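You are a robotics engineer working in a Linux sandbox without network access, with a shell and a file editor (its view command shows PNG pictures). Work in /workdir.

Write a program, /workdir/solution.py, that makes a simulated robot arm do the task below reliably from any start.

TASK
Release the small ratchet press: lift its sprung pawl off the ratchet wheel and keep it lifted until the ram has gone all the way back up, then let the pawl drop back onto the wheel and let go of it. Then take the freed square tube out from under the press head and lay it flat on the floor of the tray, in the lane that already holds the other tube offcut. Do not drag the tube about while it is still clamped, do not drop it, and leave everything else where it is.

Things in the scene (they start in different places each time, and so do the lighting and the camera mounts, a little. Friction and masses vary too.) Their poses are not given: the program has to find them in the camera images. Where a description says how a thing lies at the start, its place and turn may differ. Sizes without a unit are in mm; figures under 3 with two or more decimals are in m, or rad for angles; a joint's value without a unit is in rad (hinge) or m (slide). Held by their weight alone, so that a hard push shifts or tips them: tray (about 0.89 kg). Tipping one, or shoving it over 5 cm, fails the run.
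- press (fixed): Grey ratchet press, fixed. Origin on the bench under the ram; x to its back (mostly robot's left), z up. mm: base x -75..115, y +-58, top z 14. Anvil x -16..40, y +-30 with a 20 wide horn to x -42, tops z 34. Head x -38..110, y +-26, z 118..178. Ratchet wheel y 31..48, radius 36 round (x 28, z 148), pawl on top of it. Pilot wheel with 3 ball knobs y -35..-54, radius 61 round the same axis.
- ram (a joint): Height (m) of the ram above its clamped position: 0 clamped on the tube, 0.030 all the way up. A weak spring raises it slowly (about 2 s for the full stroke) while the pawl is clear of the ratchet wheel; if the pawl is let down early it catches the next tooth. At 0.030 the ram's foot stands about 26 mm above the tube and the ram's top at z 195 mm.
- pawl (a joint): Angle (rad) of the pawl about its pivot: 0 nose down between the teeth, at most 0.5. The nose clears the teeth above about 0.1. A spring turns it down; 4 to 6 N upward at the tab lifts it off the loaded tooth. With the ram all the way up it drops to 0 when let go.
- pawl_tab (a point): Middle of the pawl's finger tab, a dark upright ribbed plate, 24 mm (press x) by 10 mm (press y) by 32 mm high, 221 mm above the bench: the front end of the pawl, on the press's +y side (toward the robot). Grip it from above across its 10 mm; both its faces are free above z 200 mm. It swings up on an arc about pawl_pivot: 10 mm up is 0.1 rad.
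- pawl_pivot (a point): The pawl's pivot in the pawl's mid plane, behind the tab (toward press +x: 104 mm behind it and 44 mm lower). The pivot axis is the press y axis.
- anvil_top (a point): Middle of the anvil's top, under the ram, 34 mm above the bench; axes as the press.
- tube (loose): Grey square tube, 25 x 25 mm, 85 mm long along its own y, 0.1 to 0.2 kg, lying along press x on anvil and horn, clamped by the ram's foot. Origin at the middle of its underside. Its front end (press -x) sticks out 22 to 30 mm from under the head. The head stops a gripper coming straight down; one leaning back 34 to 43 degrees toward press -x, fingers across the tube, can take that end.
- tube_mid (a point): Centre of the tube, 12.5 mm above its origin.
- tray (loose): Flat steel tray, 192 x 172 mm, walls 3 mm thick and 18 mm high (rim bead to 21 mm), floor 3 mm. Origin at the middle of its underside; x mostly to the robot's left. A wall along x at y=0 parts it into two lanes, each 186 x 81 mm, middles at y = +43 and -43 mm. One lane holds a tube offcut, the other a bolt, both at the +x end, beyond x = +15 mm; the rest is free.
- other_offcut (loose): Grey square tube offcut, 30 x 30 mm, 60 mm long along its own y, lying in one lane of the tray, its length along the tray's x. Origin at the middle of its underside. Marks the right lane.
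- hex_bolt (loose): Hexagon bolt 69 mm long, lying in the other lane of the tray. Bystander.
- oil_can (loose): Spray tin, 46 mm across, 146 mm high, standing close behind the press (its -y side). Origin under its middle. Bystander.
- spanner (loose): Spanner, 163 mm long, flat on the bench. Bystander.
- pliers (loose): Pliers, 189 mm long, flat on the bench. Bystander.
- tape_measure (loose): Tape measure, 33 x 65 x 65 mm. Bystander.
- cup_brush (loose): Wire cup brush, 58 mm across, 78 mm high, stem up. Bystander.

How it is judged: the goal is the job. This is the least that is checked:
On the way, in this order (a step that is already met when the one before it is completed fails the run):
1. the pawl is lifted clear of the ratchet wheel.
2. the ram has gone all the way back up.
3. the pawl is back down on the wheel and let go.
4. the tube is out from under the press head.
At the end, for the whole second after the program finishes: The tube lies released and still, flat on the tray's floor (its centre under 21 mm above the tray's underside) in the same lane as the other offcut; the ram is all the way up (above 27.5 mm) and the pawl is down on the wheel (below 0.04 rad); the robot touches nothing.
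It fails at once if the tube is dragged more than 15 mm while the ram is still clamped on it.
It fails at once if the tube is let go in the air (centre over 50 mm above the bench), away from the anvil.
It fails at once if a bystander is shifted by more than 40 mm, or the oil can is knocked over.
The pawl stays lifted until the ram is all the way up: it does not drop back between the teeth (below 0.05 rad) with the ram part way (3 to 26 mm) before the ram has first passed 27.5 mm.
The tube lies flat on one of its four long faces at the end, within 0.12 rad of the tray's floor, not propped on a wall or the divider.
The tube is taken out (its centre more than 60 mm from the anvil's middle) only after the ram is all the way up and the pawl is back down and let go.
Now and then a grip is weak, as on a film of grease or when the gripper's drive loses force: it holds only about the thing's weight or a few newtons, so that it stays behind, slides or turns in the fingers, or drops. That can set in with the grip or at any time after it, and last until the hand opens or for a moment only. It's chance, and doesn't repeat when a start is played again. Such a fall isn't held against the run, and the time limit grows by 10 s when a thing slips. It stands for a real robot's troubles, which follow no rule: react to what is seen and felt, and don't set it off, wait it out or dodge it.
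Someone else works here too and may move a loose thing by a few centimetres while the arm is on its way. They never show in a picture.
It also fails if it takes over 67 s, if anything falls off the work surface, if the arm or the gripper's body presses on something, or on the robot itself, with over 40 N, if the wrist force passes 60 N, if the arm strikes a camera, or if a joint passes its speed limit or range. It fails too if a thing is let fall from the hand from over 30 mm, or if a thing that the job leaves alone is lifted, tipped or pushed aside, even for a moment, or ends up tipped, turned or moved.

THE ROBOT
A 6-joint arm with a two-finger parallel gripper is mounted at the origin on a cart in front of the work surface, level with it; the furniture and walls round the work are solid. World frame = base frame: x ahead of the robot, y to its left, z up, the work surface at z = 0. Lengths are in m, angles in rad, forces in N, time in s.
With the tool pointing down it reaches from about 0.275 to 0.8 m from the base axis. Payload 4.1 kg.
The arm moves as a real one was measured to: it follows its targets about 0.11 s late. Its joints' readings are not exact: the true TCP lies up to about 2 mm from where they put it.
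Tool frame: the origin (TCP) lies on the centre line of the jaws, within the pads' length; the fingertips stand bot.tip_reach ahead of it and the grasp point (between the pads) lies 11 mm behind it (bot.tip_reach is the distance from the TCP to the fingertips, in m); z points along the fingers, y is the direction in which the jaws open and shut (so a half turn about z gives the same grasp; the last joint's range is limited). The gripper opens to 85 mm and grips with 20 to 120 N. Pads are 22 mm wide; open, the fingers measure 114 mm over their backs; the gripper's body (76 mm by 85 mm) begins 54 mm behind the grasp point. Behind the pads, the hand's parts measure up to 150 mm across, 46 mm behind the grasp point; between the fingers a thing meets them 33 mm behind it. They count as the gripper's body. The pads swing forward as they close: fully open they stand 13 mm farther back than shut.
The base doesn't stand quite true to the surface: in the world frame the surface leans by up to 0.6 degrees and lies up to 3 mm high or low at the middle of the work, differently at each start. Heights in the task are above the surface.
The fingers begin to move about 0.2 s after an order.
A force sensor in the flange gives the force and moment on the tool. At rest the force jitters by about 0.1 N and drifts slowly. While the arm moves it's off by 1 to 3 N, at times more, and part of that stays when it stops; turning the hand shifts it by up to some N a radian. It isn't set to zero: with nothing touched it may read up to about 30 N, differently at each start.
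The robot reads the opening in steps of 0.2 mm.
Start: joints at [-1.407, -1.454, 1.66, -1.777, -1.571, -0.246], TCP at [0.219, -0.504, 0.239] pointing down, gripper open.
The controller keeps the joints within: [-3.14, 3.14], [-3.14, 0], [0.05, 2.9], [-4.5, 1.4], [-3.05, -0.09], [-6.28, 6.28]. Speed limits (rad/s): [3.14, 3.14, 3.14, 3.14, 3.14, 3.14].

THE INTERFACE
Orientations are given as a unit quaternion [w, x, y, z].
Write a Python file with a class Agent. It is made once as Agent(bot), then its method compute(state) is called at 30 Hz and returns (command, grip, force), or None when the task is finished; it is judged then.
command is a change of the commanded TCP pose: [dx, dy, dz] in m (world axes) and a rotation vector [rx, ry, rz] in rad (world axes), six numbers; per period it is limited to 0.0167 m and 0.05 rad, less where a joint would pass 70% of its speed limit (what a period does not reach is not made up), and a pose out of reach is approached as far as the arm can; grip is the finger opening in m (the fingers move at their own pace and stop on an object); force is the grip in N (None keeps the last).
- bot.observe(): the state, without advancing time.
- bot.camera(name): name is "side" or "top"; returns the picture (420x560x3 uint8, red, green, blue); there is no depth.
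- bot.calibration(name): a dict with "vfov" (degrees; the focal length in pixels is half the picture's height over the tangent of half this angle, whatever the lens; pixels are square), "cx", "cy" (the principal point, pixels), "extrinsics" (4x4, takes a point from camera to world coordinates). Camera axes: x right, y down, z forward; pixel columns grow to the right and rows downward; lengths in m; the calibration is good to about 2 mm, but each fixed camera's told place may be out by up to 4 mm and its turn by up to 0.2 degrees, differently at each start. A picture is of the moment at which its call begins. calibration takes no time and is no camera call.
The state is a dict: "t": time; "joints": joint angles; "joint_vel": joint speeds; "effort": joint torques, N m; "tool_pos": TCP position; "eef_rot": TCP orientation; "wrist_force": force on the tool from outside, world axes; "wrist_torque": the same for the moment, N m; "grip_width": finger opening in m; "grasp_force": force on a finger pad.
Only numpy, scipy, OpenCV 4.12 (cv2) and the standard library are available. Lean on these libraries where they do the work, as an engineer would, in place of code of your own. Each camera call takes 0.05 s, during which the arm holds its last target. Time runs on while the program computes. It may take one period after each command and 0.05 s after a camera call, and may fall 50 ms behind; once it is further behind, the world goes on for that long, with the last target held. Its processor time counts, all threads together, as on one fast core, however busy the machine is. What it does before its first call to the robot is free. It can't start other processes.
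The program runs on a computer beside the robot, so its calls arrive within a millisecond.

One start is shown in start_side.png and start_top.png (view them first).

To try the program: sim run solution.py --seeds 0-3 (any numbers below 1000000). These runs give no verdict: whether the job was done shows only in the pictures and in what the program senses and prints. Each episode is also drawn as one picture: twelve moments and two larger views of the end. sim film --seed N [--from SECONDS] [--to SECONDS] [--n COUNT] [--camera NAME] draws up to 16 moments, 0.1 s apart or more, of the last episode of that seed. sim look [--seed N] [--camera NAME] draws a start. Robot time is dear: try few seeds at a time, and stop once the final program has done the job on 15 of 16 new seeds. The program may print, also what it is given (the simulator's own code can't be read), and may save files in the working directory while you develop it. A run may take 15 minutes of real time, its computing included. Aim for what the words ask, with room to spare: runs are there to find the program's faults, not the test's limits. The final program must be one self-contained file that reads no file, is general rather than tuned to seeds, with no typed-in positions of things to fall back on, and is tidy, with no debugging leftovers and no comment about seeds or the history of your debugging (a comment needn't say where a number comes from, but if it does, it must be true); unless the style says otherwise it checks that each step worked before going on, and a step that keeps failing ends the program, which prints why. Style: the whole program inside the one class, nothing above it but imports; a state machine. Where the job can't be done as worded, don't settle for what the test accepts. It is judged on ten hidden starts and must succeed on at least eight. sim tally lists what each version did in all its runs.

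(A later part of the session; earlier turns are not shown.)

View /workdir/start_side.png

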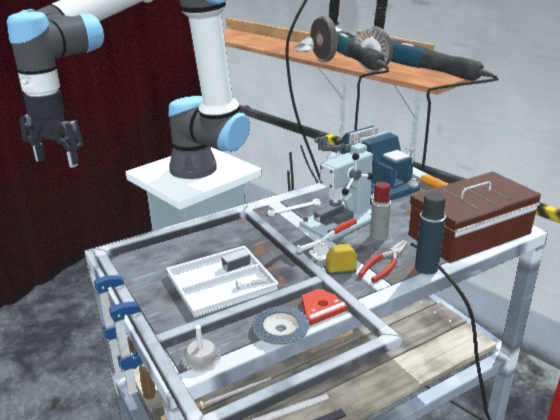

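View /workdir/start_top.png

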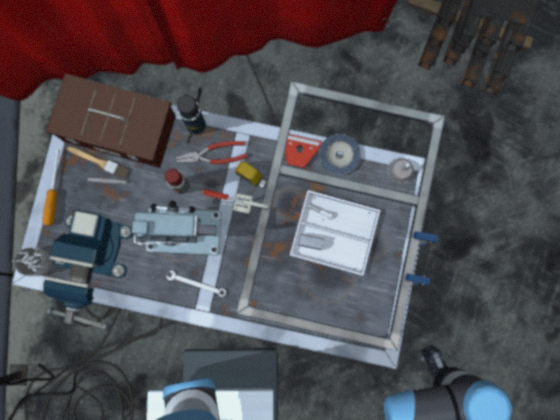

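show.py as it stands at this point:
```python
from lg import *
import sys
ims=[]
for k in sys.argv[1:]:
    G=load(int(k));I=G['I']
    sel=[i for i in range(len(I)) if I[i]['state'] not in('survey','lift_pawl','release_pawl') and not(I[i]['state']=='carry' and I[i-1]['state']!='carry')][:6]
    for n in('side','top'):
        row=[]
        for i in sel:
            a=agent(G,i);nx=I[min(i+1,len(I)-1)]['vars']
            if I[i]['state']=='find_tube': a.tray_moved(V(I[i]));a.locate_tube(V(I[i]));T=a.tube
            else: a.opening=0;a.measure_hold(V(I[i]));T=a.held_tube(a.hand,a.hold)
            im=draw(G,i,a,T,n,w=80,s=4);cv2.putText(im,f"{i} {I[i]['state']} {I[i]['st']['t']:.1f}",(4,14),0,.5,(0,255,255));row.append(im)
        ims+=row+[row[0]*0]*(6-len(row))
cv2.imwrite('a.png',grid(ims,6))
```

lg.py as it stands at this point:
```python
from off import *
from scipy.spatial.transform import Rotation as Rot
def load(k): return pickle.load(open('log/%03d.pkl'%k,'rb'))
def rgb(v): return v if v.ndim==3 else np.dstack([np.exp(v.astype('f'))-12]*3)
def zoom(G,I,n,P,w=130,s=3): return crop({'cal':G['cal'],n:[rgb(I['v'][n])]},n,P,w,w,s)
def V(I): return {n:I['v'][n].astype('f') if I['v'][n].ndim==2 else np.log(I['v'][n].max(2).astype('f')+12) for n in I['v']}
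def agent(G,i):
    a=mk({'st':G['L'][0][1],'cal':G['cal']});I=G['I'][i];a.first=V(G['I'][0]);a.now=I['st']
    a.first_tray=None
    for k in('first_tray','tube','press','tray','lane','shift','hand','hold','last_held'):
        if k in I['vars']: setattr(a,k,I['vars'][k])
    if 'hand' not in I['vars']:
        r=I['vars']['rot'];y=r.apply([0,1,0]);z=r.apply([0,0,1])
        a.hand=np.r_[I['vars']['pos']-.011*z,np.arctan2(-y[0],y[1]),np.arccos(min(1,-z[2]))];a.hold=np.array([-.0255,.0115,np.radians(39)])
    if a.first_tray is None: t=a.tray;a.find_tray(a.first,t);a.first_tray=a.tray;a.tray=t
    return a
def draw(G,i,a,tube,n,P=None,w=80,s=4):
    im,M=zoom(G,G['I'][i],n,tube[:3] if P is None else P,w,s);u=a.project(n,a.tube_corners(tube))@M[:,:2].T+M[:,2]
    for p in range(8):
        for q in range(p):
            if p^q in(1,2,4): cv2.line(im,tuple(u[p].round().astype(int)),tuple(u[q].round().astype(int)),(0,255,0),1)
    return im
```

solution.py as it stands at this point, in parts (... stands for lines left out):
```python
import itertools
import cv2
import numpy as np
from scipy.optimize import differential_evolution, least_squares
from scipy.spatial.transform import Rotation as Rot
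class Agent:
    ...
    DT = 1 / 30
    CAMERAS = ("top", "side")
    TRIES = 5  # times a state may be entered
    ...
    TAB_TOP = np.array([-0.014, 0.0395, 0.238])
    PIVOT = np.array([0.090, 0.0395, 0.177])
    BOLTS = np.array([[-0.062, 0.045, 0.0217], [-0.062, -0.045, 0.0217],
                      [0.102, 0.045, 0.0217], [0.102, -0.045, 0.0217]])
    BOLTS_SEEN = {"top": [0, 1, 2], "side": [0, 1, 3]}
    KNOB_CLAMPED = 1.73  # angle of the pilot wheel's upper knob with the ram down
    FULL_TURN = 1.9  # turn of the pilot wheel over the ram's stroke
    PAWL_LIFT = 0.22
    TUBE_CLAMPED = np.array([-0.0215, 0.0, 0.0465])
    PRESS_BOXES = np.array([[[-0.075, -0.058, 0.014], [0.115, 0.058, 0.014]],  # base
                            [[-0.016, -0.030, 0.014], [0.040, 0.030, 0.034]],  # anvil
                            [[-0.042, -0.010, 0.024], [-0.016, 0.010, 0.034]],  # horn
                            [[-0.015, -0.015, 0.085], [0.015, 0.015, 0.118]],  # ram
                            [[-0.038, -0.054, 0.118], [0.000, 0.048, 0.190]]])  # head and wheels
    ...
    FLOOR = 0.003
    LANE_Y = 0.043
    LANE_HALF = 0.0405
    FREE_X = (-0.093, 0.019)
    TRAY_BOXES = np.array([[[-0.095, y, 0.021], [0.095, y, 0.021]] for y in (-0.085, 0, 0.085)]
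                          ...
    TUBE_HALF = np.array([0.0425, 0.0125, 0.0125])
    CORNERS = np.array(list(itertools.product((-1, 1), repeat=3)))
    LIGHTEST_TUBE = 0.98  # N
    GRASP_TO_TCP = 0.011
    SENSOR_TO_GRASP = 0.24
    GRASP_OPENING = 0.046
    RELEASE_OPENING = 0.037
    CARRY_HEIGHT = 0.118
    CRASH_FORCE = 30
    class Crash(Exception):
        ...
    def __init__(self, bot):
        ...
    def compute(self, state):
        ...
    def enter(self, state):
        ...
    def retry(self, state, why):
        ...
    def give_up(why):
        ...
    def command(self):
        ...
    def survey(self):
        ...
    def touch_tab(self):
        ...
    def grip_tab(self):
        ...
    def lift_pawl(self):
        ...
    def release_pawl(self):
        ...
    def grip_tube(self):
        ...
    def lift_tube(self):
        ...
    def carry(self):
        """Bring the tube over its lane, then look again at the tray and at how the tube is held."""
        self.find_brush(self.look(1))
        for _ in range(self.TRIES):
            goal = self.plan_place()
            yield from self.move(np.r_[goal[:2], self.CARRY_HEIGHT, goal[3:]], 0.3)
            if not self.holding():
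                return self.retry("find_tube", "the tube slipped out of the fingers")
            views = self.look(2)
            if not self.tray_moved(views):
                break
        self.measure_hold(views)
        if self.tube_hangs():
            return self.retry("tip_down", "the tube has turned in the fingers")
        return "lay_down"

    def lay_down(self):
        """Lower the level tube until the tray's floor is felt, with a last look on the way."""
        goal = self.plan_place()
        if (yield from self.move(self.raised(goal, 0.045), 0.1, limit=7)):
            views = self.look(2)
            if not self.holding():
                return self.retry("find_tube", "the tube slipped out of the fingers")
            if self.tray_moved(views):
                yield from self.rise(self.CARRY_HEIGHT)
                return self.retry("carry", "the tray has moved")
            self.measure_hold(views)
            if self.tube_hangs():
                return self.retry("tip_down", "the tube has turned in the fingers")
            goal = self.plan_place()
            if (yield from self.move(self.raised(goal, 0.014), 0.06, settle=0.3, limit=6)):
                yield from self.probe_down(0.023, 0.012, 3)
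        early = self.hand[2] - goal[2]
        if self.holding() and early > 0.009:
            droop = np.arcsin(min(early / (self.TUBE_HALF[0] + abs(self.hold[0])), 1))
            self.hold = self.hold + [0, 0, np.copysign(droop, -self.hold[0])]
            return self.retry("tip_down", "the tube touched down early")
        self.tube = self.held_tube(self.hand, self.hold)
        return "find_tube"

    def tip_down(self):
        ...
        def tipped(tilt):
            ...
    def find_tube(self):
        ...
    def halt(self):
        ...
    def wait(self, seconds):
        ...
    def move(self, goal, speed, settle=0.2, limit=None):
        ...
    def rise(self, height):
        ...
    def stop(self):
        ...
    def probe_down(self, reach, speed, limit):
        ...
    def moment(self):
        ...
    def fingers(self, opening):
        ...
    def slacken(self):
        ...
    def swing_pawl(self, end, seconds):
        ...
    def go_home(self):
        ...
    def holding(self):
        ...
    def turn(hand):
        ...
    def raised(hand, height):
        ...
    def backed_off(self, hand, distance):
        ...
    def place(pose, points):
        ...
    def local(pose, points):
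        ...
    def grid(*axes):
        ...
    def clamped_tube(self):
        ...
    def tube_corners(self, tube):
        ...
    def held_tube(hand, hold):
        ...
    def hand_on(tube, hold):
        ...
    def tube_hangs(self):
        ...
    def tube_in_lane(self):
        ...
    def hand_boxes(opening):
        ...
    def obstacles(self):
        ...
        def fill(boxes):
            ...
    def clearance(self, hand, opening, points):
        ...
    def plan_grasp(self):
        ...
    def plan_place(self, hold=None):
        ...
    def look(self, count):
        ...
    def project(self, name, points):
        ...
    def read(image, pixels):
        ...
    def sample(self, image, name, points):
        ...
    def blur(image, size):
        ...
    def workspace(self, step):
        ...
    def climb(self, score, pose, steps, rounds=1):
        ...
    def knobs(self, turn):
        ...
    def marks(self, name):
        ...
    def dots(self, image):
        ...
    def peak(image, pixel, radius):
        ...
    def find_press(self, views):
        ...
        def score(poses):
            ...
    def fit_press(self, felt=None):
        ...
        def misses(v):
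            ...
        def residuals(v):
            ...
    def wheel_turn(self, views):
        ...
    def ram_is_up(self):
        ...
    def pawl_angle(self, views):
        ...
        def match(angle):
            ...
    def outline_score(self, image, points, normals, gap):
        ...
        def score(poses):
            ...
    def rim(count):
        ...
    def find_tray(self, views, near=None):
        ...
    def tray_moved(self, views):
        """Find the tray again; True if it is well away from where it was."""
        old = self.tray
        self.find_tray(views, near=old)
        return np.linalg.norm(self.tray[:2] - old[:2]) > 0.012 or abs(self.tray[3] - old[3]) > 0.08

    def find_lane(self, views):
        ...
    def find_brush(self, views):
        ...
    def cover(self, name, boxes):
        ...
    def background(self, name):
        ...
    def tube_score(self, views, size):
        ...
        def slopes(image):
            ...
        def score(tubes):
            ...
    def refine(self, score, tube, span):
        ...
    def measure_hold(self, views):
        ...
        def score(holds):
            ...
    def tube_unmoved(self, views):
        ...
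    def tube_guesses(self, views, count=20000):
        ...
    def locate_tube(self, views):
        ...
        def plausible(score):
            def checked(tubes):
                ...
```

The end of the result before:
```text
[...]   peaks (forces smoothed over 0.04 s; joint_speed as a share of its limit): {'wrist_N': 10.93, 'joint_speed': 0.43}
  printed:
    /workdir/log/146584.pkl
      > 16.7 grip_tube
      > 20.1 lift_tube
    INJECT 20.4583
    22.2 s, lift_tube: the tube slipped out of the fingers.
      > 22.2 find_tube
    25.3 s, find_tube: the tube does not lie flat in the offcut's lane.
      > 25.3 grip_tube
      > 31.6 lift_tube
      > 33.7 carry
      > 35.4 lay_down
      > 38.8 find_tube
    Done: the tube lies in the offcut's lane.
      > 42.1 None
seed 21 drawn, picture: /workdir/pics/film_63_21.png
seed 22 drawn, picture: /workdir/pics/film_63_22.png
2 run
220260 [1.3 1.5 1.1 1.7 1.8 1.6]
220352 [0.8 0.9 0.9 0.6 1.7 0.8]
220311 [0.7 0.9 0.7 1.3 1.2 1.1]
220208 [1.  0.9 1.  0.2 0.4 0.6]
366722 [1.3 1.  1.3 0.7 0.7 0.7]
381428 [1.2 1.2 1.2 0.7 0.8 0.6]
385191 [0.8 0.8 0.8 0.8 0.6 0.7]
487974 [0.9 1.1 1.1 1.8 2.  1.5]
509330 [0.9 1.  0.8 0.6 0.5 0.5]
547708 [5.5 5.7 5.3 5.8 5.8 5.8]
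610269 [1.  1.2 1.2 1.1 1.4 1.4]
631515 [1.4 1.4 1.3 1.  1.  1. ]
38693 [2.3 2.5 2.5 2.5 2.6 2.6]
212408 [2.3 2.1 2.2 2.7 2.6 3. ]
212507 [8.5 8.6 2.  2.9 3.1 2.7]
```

```bash
cd /workdir; python3 - <<'E'
s=open('solution.py').read()
def rep(a,b):
    global s
    assert a in s,a
    s=s.replace(a,b)
rep('''        """Find the tray again; True if it is well away from where it was."""
''','''        """Look for the partly hidden tray; its pose is replaced only if it is well away from where it was."""
''')
rep('''        return np.linalg.norm(self.tray[:2] - old[:2]) > 0.012 or abs(self.tray[3] - old[3]) > 0.08
''','''        moved = np.linalg.norm(self.tray[:2] - old[:2]) > 0.01 or abs(self.tray[3] - old[3]) > 0.08
        if not moved:
            self.tray = old
        return moved
''')
rep("        self.tray_moved(views)\n        if not self.locate","        self.find_tray(views, near=self.tray)\n        if not self.locate")
open('solution.py','w').write(s)
E
python3 show.py 145954 146584; python3 - <<'E'
from lg import *
for k in(145954,146584):
    G=load(k);I=G['I'];i=[j for j in range(len(I)) if I[j]['state']=='find_tube'][0];a=agent(G,i);a.locate_tube(V(I[i]));g,h=a.plan_grasp();print(a.local(a.press,a.tube[:3]),a.tube[3:]-[a.press[3],0,0],a.local(a.press,g[:3]),h,a.clearance(g,.046,a.obstacles()))
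E
sed -n 1,420p solution.py; wc -l solution.py
```

View /workdir/a.png

```text
[-0.023 -0.003  0.048] [0.215 0.025 0.001] [-0.048 -0.008  0.062] [-0.026  0.013  0.733] 0.007967406687620733
[-0.021 -0.001  0.048] [0.161 0.029 0.089] [-0.046 -0.005  0.062] [-0.026  0.013  0.733] 0.007883433093082377
import itertools

import cv2
import numpy as np
from scipy.optimize import differential_evolution, least_squares
from scipy.spatial.transform import Rotation as Rot


class Agent:
    """Releases the ratchet press and lays the freed tube in the tray.

    A state machine: each state is a generator that yields once per control
    period and returns the name of the next state, or None to finish.

        survey -> touch_tab -> grip_tab -> lift_pawl -> release_pawl
               -> grip_tube -> lift_tube -> carry -> lay_down -> find_tube -> end

    A tube that has turned in the fingers goes from carry to tip_down. One that
    is lost or lies wrongly goes from find_tube back to grip_tube.

    Units are m, rad, N and s. Poses are arrays:
        press, tray  (x, y, z, yaw)
        tube         (x, y, z, yaw, pitch, roll) of its centre; x runs along it
                     and a positive pitch lowers its +x end
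        hand         (x, y, z, yaw, lean) of the grasp point; the jaws shut
                     level, across yaw, and a positive lean tilts the wrist back
        hold         (along, up, angle): the grasp point in the tube's frame, and
                     the lean at which the tube is level
    """

    DT = 1 / 30
    CAMERAS = ("top", "side")
    TRIES = 5  # times a state may be entered

    # The press, in its own frame.
    TAB_TOP = np.array([-0.014, 0.0395, 0.238])
    PIVOT = np.array([0.090, 0.0395, 0.177])
    BOLTS = np.array([[-0.062, 0.045, 0.0217], [-0.062, -0.045, 0.0217],
                      [0.102, 0.045, 0.0217], [0.102, -0.045, 0.0217]])
    BOLTS_SEEN = {"top": [0, 1, 2], "side": [0, 1, 3]}
    KNOB_CLAMPED = 1.73  # angle of the pilot wheel's upper knob with the ram down
    FULL_TURN = 1.9  # turn of the pilot wheel over the ram's stroke
    PAWL_LIFT = 0.22
    TUBE_CLAMPED = np.array([-0.0215, 0.0, 0.0465])
    PRESS_BOXES = np.array([[[-0.075, -0.058, 0.014], [0.115, 0.058, 0.014]],  # base
                            [[-0.016, -0.030, 0.014], [0.040, 0.030, 0.034]],  # anvil
                            [[-0.042, -0.010, 0.024], [-0.016, 0.010, 0.034]],  # horn
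                            [[-0.015, -0.015, 0.085], [0.015, 0.015, 0.118]],  # ram
                            [[-0.038, -0.054, 0.118], [0.000, 0.048, 0.190]]])  # head and wheels

    # The tray, in its own frame.
    FLOOR = 0.003
    LANE_Y = 0.043
    LANE_HALF = 0.0405
    FREE_X = (-0.093, 0.019)
    TRAY_BOXES = np.array([[[-0.095, y, 0.021], [0.095, y, 0.021]] for y in (-0.085, 0, 0.085)]
                          + [[[x, -0.085, 0.021], [x, 0.085, 0.021]] for x in (-0.095, 0.095)])

    TUBE_HALF = np.array([0.0425, 0.0125, 0.0125])
    CORNERS = np.array(list(itertools.product((-1, 1), repeat=3)))
    LIGHTEST_TUBE = 0.98  # N
    GRASP_TO_TCP = 0.011
    SENSOR_TO_GRASP = 0.24
    GRASP_OPENING = 0.046
    RELEASE_OPENING = 0.037
    CARRY_HEIGHT = 0.118
    CRASH_FORCE = 30

    class Crash(Exception):
        """The hand met something on a way that was thought to be free."""

    def __init__(self, bot):
        cv2.setNumThreads(1)
        self.bot = bot
        self.now = bot.observe()
        self.rng = np.random.default_rng(0)
        self.lens, self.eye, self.shift = {}, {}, {}
        for name in self.CAMERAS:
            cal = bot.calibration(name)
            focal = 210 / np.tan(np.radians(cal["vfov"]) / 2)
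            matrix = np.array([[focal, 0, cal["cx"]], [0, focal, cal["cy"]], [0, 0, 1]])
            self.lens[name] = matrix @ np.linalg.inv(cal["extrinsics"])[:3]
            self.eye[name] = np.asarray(cal["extrinsics"])[:3, 3]
            self.shift[name] = np.zeros(2)

        rot = Rot.from_quat(self.now["eef_rot"], scalar_first=True)
        jaws = rot.apply([0, 1, 0])
        self.sent = (np.array(self.now["tool_pos"]), rot)
        self.home = np.r_[self.sent[0] - rot.apply([0, 0, self.GRASP_TO_TCP]), np.arctan2(-jaws[0], jaws[1]), 0]
        self.hand, self.opening, self.squeeze = self.home, 0.085, 20.0

        self.first = self.marks_seen = self.tab_height = self.tab_grip = None
        self.press = self.tray = self.first_tray = self.lane = self.tube = self.hold = self.empty_moment = None
        self.brushes, self.blocked, self.turned = [], [], 0.0
        self.entries, self.trouble = {}, ""
        self.enter("survey")

    # ------------------------------------------------------------ state machine

    def compute(self, state):
        self.now = state
        while self.state is not None:
            try:
                next(self.steps)
                return self.command(), self.opening, self.squeeze
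            except StopIteration as end:
                self.enter(end.value)
            except self.Crash:
                self.enter(self.give_up(f"the hand struck something in {self.state}"))
        return None

    def enter(self, state):
        self.entries[state] = self.entries.get(state, 0) + 1
        if self.entries[state] > self.TRIES:
            state = self.give_up(f"{self.TRIES} tries at {state} were not enough; at the last, {self.trouble}")
        self.state = state
        self.steps = getattr(self, state)() if state else None

    def retry(self, state, why):
        print(f"{self.now['t']:.1f} s, {self.state}: {why}.")
        self.trouble = why
        return state

    @staticmethod
    def give_up(why):
        print(f"Giving up: {why}.")
        return "halt"

    def command(self):
        rot = self.turn(self.hand)
        pos = self.hand[:3] + rot.apply([0, 0, self.GRASP_TO_TCP])
        change = np.r_[pos - self.sent[0], (rot * self.sent[1].inv()).as_rotvec()]
        self.sent = (pos, rot)
        return change

    # ------------------------------------------------------------------- states

    def survey(self):
        """Find press, tray, lane and brush, with the arm out of the way."""
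        if self.first is not None:
            yield from self.go_home()
        self.first = self.look(3)
        if not self.find_press(self.first):
            return self.retry("survey", "the press was not found")
        if not self.find_tray(self.first):
            return self.retry("survey", "the tray was not found")
        if not self.find_lane(self.first):
            return self.retry("survey", "it is not clear which lane holds the offcut")
        self.find_brush(self.first)
        return "touch_tab"

    def touch_tab(self):
        """Feel the height of the tab's top with the shut fingertips."""
        self.opening = 0.0
        tips = self.GRASP_TO_TCP + self.bot.tip_reach
        top = np.r_[self.place(self.press, self.TAB_TOP + [0, 0, tips]), self.press[3], 0]
        yield from self.rise(top[2] + 0.05)
        yield from self.move(self.raised(top, 0.05), 0.45, settle=0)
        yield from self.move(self.raised(top, 0.011), 0.15, settle=0.4)
        if not (yield from self.probe_down(0.022, 0.01, 2.5)):
            yield from self.move(self.raised(top, 0.05), 0.15)
            return self.retry("survey", "the pawl's tab was not felt where it was seen")
        self.tab_height = self.now["tool_pos"][2] - self.bot.tip_reach
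        self.tab_grip = np.r_[top[:2], self.tab_height + tips - 0.026, top[3:]]
        yield from self.move(self.raised(self.tab_grip, 0.031), 0.1, settle=0)
        return "grip_tab"

    def grip_tab(self):
        """Shut slowly on the tab, giving way sideways so that the hand centres on it."""
        yield from self.fingers(0.034)
        yield from self.move(self.raised(self.tab_grip, 0.031), 0.3, settle=0)
        if not (yield from self.move(self.tab_grip, 0.08, settle=0.3, limit=10)):
            yield from self.move(self.raised(self.tab_grip, 0.05), 0.15)
            return self.retry("survey", "a finger struck the pawl")
        across = self.turn(self.hand).apply([0, 1, 0])
        zero = self.now["wrist_force"]
        self.squeeze = 20.0
        for _ in range(72):
            self.opening = max(0.0, self.opening - 0.0005)
            give = np.clip((self.now["wrist_force"] - zero) @ across * 4e-5, -5e-4, 5e-4)
            self.hand = self.hand + np.r_[give * across, 0, 0]
            yield
        self.squeeze = 40.0
        yield from self.wait(0.3)
        if not 0.006 < self.now["grip_width"] < 0.013:
            return self.retry("grip_tab", "the fingers did not shut on the tab")
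        self.tab_grip = self.hand
        self.fit_press(felt=np.r_[self.now["tool_pos"][:2], self.tab_height])
        self.find_tray(self.first, near=self.tray)
        self.first_tray = self.tray
        return "lift_pawl"

    def lift_pawl(self):
        """Hold the pawl up until the pilot wheel has made its full turn and stands still."""
        yield from self.swing_pawl(self.PAWL_LIFT, 0.8)
        turns = []
        while len(turns) < 5 or (np.ptp(turns[-5:]) > 0.04 and len(turns) < 30):
            yield from self.wait(0.1)
            turns.append(self.wheel_turn(self.look(1)))
        if not self.ram_is_up():
            yield from self.fingers(0.034)
            return self.retry("grip_tab", "the ram has not gone all the way up")
        return "release_pawl"

    def release_pawl(self):
        """Let the pawl back down, let go, and see that it is down and the ram still up."""
        yield from self.swing_pawl(0.015, 1.3)
        yield from self.fingers(0.045)
        yield from self.move(self.raised(self.tab_grip, 0.045), 0.2, settle=0)
        yield from self.move(np.r_[self.place(self.press, [-0.115, 0.01, 0.265]), self.press[3], 0.4], 0.3, settle=0.1)
        views = self.look(2)
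        self.wheel_turn(views)
        if self.pawl_angle(views) > 0.04 or not self.ram_is_up():
            yield from self.move(self.raised(self.tab_grip, 0.06), 0.3)
            return self.retry("grip_tab", "the pawl is not down with the ram up")
        self.tube = self.clamped_tube()
        return "grip_tube"

    def grip_tube(self):
        """Grip the tube where it lies."""
        grasp, self.hold = self.plan_grasp()
        if grasp is None:
            return self.give_up("the hand has no room to grip the tube where it lies")
        self.opening = self.GRASP_OPENING
        ready = self.backed_off(grasp, 0.06)
        if np.linalg.norm(ready[:2] - self.hand[:2]) > 0.12:
            yield from self.move(self.raised(self.backed_off(grasp, 0.09), 0.07), 0.45, settle=0)
        yield from self.move(ready, 0.3)
        reached = ((yield from self.move(self.backed_off(grasp, 0.022), 0.1, settle=0, limit=8))
                   and (yield from self.move(grasp, 0.05, limit=8)))
        if not reached:
            if np.linalg.norm(self.hand[:3] - grasp[:3]) > 0.008:
                self.blocked.append(grasp)
                return self.retry("find_tube", "the hand met something on its way to the tube")
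            yield from self.move(self.backed_off(self.hand, 0.003), 0.05)
        self.empty_moment = yield from self.moment()
        self.squeeze = 80.0
        yield from self.fingers(0.0)
        if not self.holding():
            return self.retry("find_tube", "the fingers did not shut on the tube")
        if self.now["grasp_force"] < self.squeeze / 4:
            yield from self.fingers(self.GRASP_OPENING)
            return self.retry("grip_tube", "the grip is weak")
        return "lift_tube"

    def lift_tube(self):
        """Lift the tube a little, feel its weight, draw it from under the head and raise it to carrying height."""
        gripped, lifted = self.hand, self.raised(self.hand, 0.015)
        free = yield from self.move(lifted, 0.06, limit=20)
        load = (yield from self.moment()) - self.empty_moment
        lever = self.SENSOR_TO_GRASP * np.sin(gripped[4]) - self.hold[0]
        light = abs(lever) > 0.12 and load / lever < 0.75 * self.LIGHTEST_TUBE
        if self.holding() and (light or self.now["grasp_force"] < self.squeeze / 4):
            yield from self.move(gripped, 0.04, limit=8)
            yield from self.fingers(self.GRASP_OPENING)
            return self.retry("grip_tube", "the hand does not bear the tube firmly")

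        corners = self.local(self.press, self.tube_corners(self.held_tube(lifted, self.hold)))
        depth = corners[:, 0].max() + 0.06 if np.abs(corners[:, 1]).min() < 0.06 else 0
        out = np.array([-np.cos(self.press[3]), -np.sin(self.press[3]), 0, 0, 0])
        drawn, clear = lifted + max(depth - 0.035, 0) * out, lifted + max(depth, 0) * out
        clear[2] = self.CARRY_HEIGHT
        free = (free and (yield from self.move(drawn, 0.12, settle=0, limit=20))
                and (yield from self.move(clear, 0.15, settle=0, limit=20)))
        if not self.holding():
            return self.retry("find_tube", "the tube slipped out of the fingers")
        if not free:
            if (yield from self.move(lifted, 0.06, limit=25)):
                yield from self.move(gripped, 0.04, limit=8)
            return self.retry("find_tube", "the tube caught on something")
        return "carry"

    def carry(self):
        """Bring the tube over its lane, then look again at the tray and at how the tube is held."""
        self.find_brush(self.look(1))
        for _ in range(self.TRIES):
            goal = self.plan_place()
            yield from self.move(np.r_[goal[:2], self.CARRY_HEIGHT, goal[3:]], 0.3)
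            if not self.holding():
                return self.retry("find_tube", "the tube slipped out of the fingers")
            views = self.look(2)
            if not self.tray_moved(views):
                break
        self.measure_hold(views)
        if self.tube_hangs():
            return self.retry("tip_down", "the tube has turned in the fingers")
        return "lay_down"

    def lay_down(self):
        """Lower the level tube until the tray's floor is felt, with a last look on the way."""
        goal = self.plan_place()
        if (yield from self.move(self.raised(goal, 0.045), 0.1, limit=7)):
            views = self.look(2)
            if not self.holding():
                return self.retry("find_tube", "the tube slipped out of the fingers")
            if self.tray_moved(views):
                yield from self.rise(self.CARRY_HEIGHT)
                return self.retry("carry", "the tray has moved")
            self.measure_hold(views)
            if self.tube_hangs():
                return self.retry("tip_down", "the tube has turned in the fingers")
            goal = self.plan_place()
            if (yield from self.move(self.raised(goal, 0.014), 0.06, settle=0.3, limit=6)):
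                yield from self.probe_down(0.023, 0.012, 3)
        early = self.hand[2] - goal[2]
        if self.holding() and early > 0.009:
            droop = np.arcsin(min(early / (self.TUBE_HALF[0] + abs(self.hold[0])), 1))
            self.hold = self.hold + [0, 0, np.copysign(droop, -self.hold[0])]
            return self.retry("tip_down", "the tube touched down early")
        self.tube = self.held_tube(self.hand, self.hold)
        return "find_tube"

    def tip_down(self):
        """Rest the hanging end on the tray's floor and lower the hand so that the tube turns level."""
        along, up, angle = self.hold
        lean = self.hand[4]
        goal = self.plan_place(np.array([along, up, lean]))
        level = self.held_tube(goal, [along, up, lean])
        pitch = angle - lean
        side = np.sign(pitch)
        foot = self.TUBE_HALF * [side, 0, -1]
        heading = np.array([np.cos(goal[3]), np.sin(goal[3]), 0])
        rest = level[:3] + Rot.from_euler("Z", goal[3]).apply(foot)

        def tipped(tilt):
            arm = Rot.from_euler("ZY", [goal[3], tilt]).apply([along, 0, up] - foot)
            return np.r_[rest + arm - 2 * self.TUBE_HALF[2] * np.sin(tilt) * heading, goal[3:]]

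        start = tipped(pitch)
        yield from self.rise(start[2] + 0.025)
        yield from self.move(np.r_[start[:2], self.hand[2], start[3:]], 0.15, settle=0)
        yield from self.move(self.raised(start, 0.008), 0.08, settle=0.3, limit=5)
        zero = self.now["wrist_force"][2]
        yield from self.probe_down(0.011, 0.012, 1.5)
        yield from self.slacken()
        ease = self.hand[2] - start[2]
        for tilt in np.linspace(pitch, 0, 30 + int(abs(pitch) * 45)):
            push = self.now["wrist_force"][2] - zero
            if push > 25:
                break
            ease += np.clip((push - 10) * 4e-5, -2e-4 if ease > -0.002 else 0, 1e-3)
            self.hand = self.raised(tipped(tilt), ease)
            yield
        yield from self.wait(0.2)
        self.tube = level
        return "find_tube"

    def find_tube(self):
        """Let go, clear the cameras' view and see where the tube lies."""
        yield from self.fingers(max(self.opening, self.RELEASE_OPENING))
        yield from self.go_home()
        views = self.look(3)
        self.find_tray(views, near=self.tray)
        if not self.locate_tube(views):
            return self.retry("find_tube", "the tube was not found")
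        if not self.tube_in_lane():
            return self.retry("grip_tube", "the tube does not lie flat in the offcut's lane")
        print("Done: the tube lies in the offcut's lane.")
        return None

    def halt(self):
        """Stay where the hand is; whatever it holds stays held."""
        yield from self.wait(0.3)

    # ------------------------------------------------------------------- motion

    def wait(self, seconds):
        for _ in range(round(seconds / self.DT)):
            yield

    def move(self, goal, speed, settle=0.2, limit=None):
        """Move straight to a hand pose. With a force limit, stop and return False on meeting it."""
        start, zero = self.hand, self.now["wrist_force"]
        way, turn = np.linalg.norm(goal[:3] - start[:3]), np.linalg.norm(goal[3:] - start[3:])
        count = int(max(1.57 * way / speed, 1.4 * turn, 2 * np.sqrt(way)) / self.DT) + 1
        shares = (1 - np.cos(np.pi * np.arange(1, count + 1) / count)) / 2
        for share in np.r_[shares, np.ones(round(settle / self.DT))]:
            self.hand = start + share * (goal - start)
            yield
            if np.linalg.norm(self.now["wrist_force"] - zero) > (limit or self.CRASH_FORCE):
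                self.stop()
                yield from self.wait(0.2)
                if limit is None:
                    raise self.Crash
                return False
        return True

    def rise(self, height):
        """Go straight up to a height, if below it."""
        if self.hand[2] < height:
            yield from self.move(np.r_[self.hand[:2], height, self.hand[3:]], 0.2, settle=0)

    def stop(self):
        """Take the target back to where the lagging arm is."""
        self.hand = self.hand + np.r_[np.clip(self.now["tool_pos"] - self.sent[0], -0.009, 0.009), 0, 0]

    def probe_down(self, reach, speed, limit):
        """Creep down until something pushes back; False if nothing did."""
        zero = self.now["wrist_force"][2]
        for _ in range(round(reach / speed / self.DT)):
            self.hand = self.raised(self.hand, -speed * self.DT)
            yield
            if self.now["wrist_force"][2] - zero > limit:
                self.stop()
                return True
        return False

    def moment(self):
        """The mean wrist moment about the jaws' axis over a short rest."""
        readings = []
        for _ in range(5):
            yield
            readings.append(self.now["wrist_torque"])
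        return np.mean(readings, axis=0) @ self.turn(self.hand).apply([0, 1, 0])

    def fingers(self, opening):
        """Order an opening and wait until the fingers stand still."""
        self.opening = opening
        yield from self.wait(0.3)
        widths = []
943 solution.py
```

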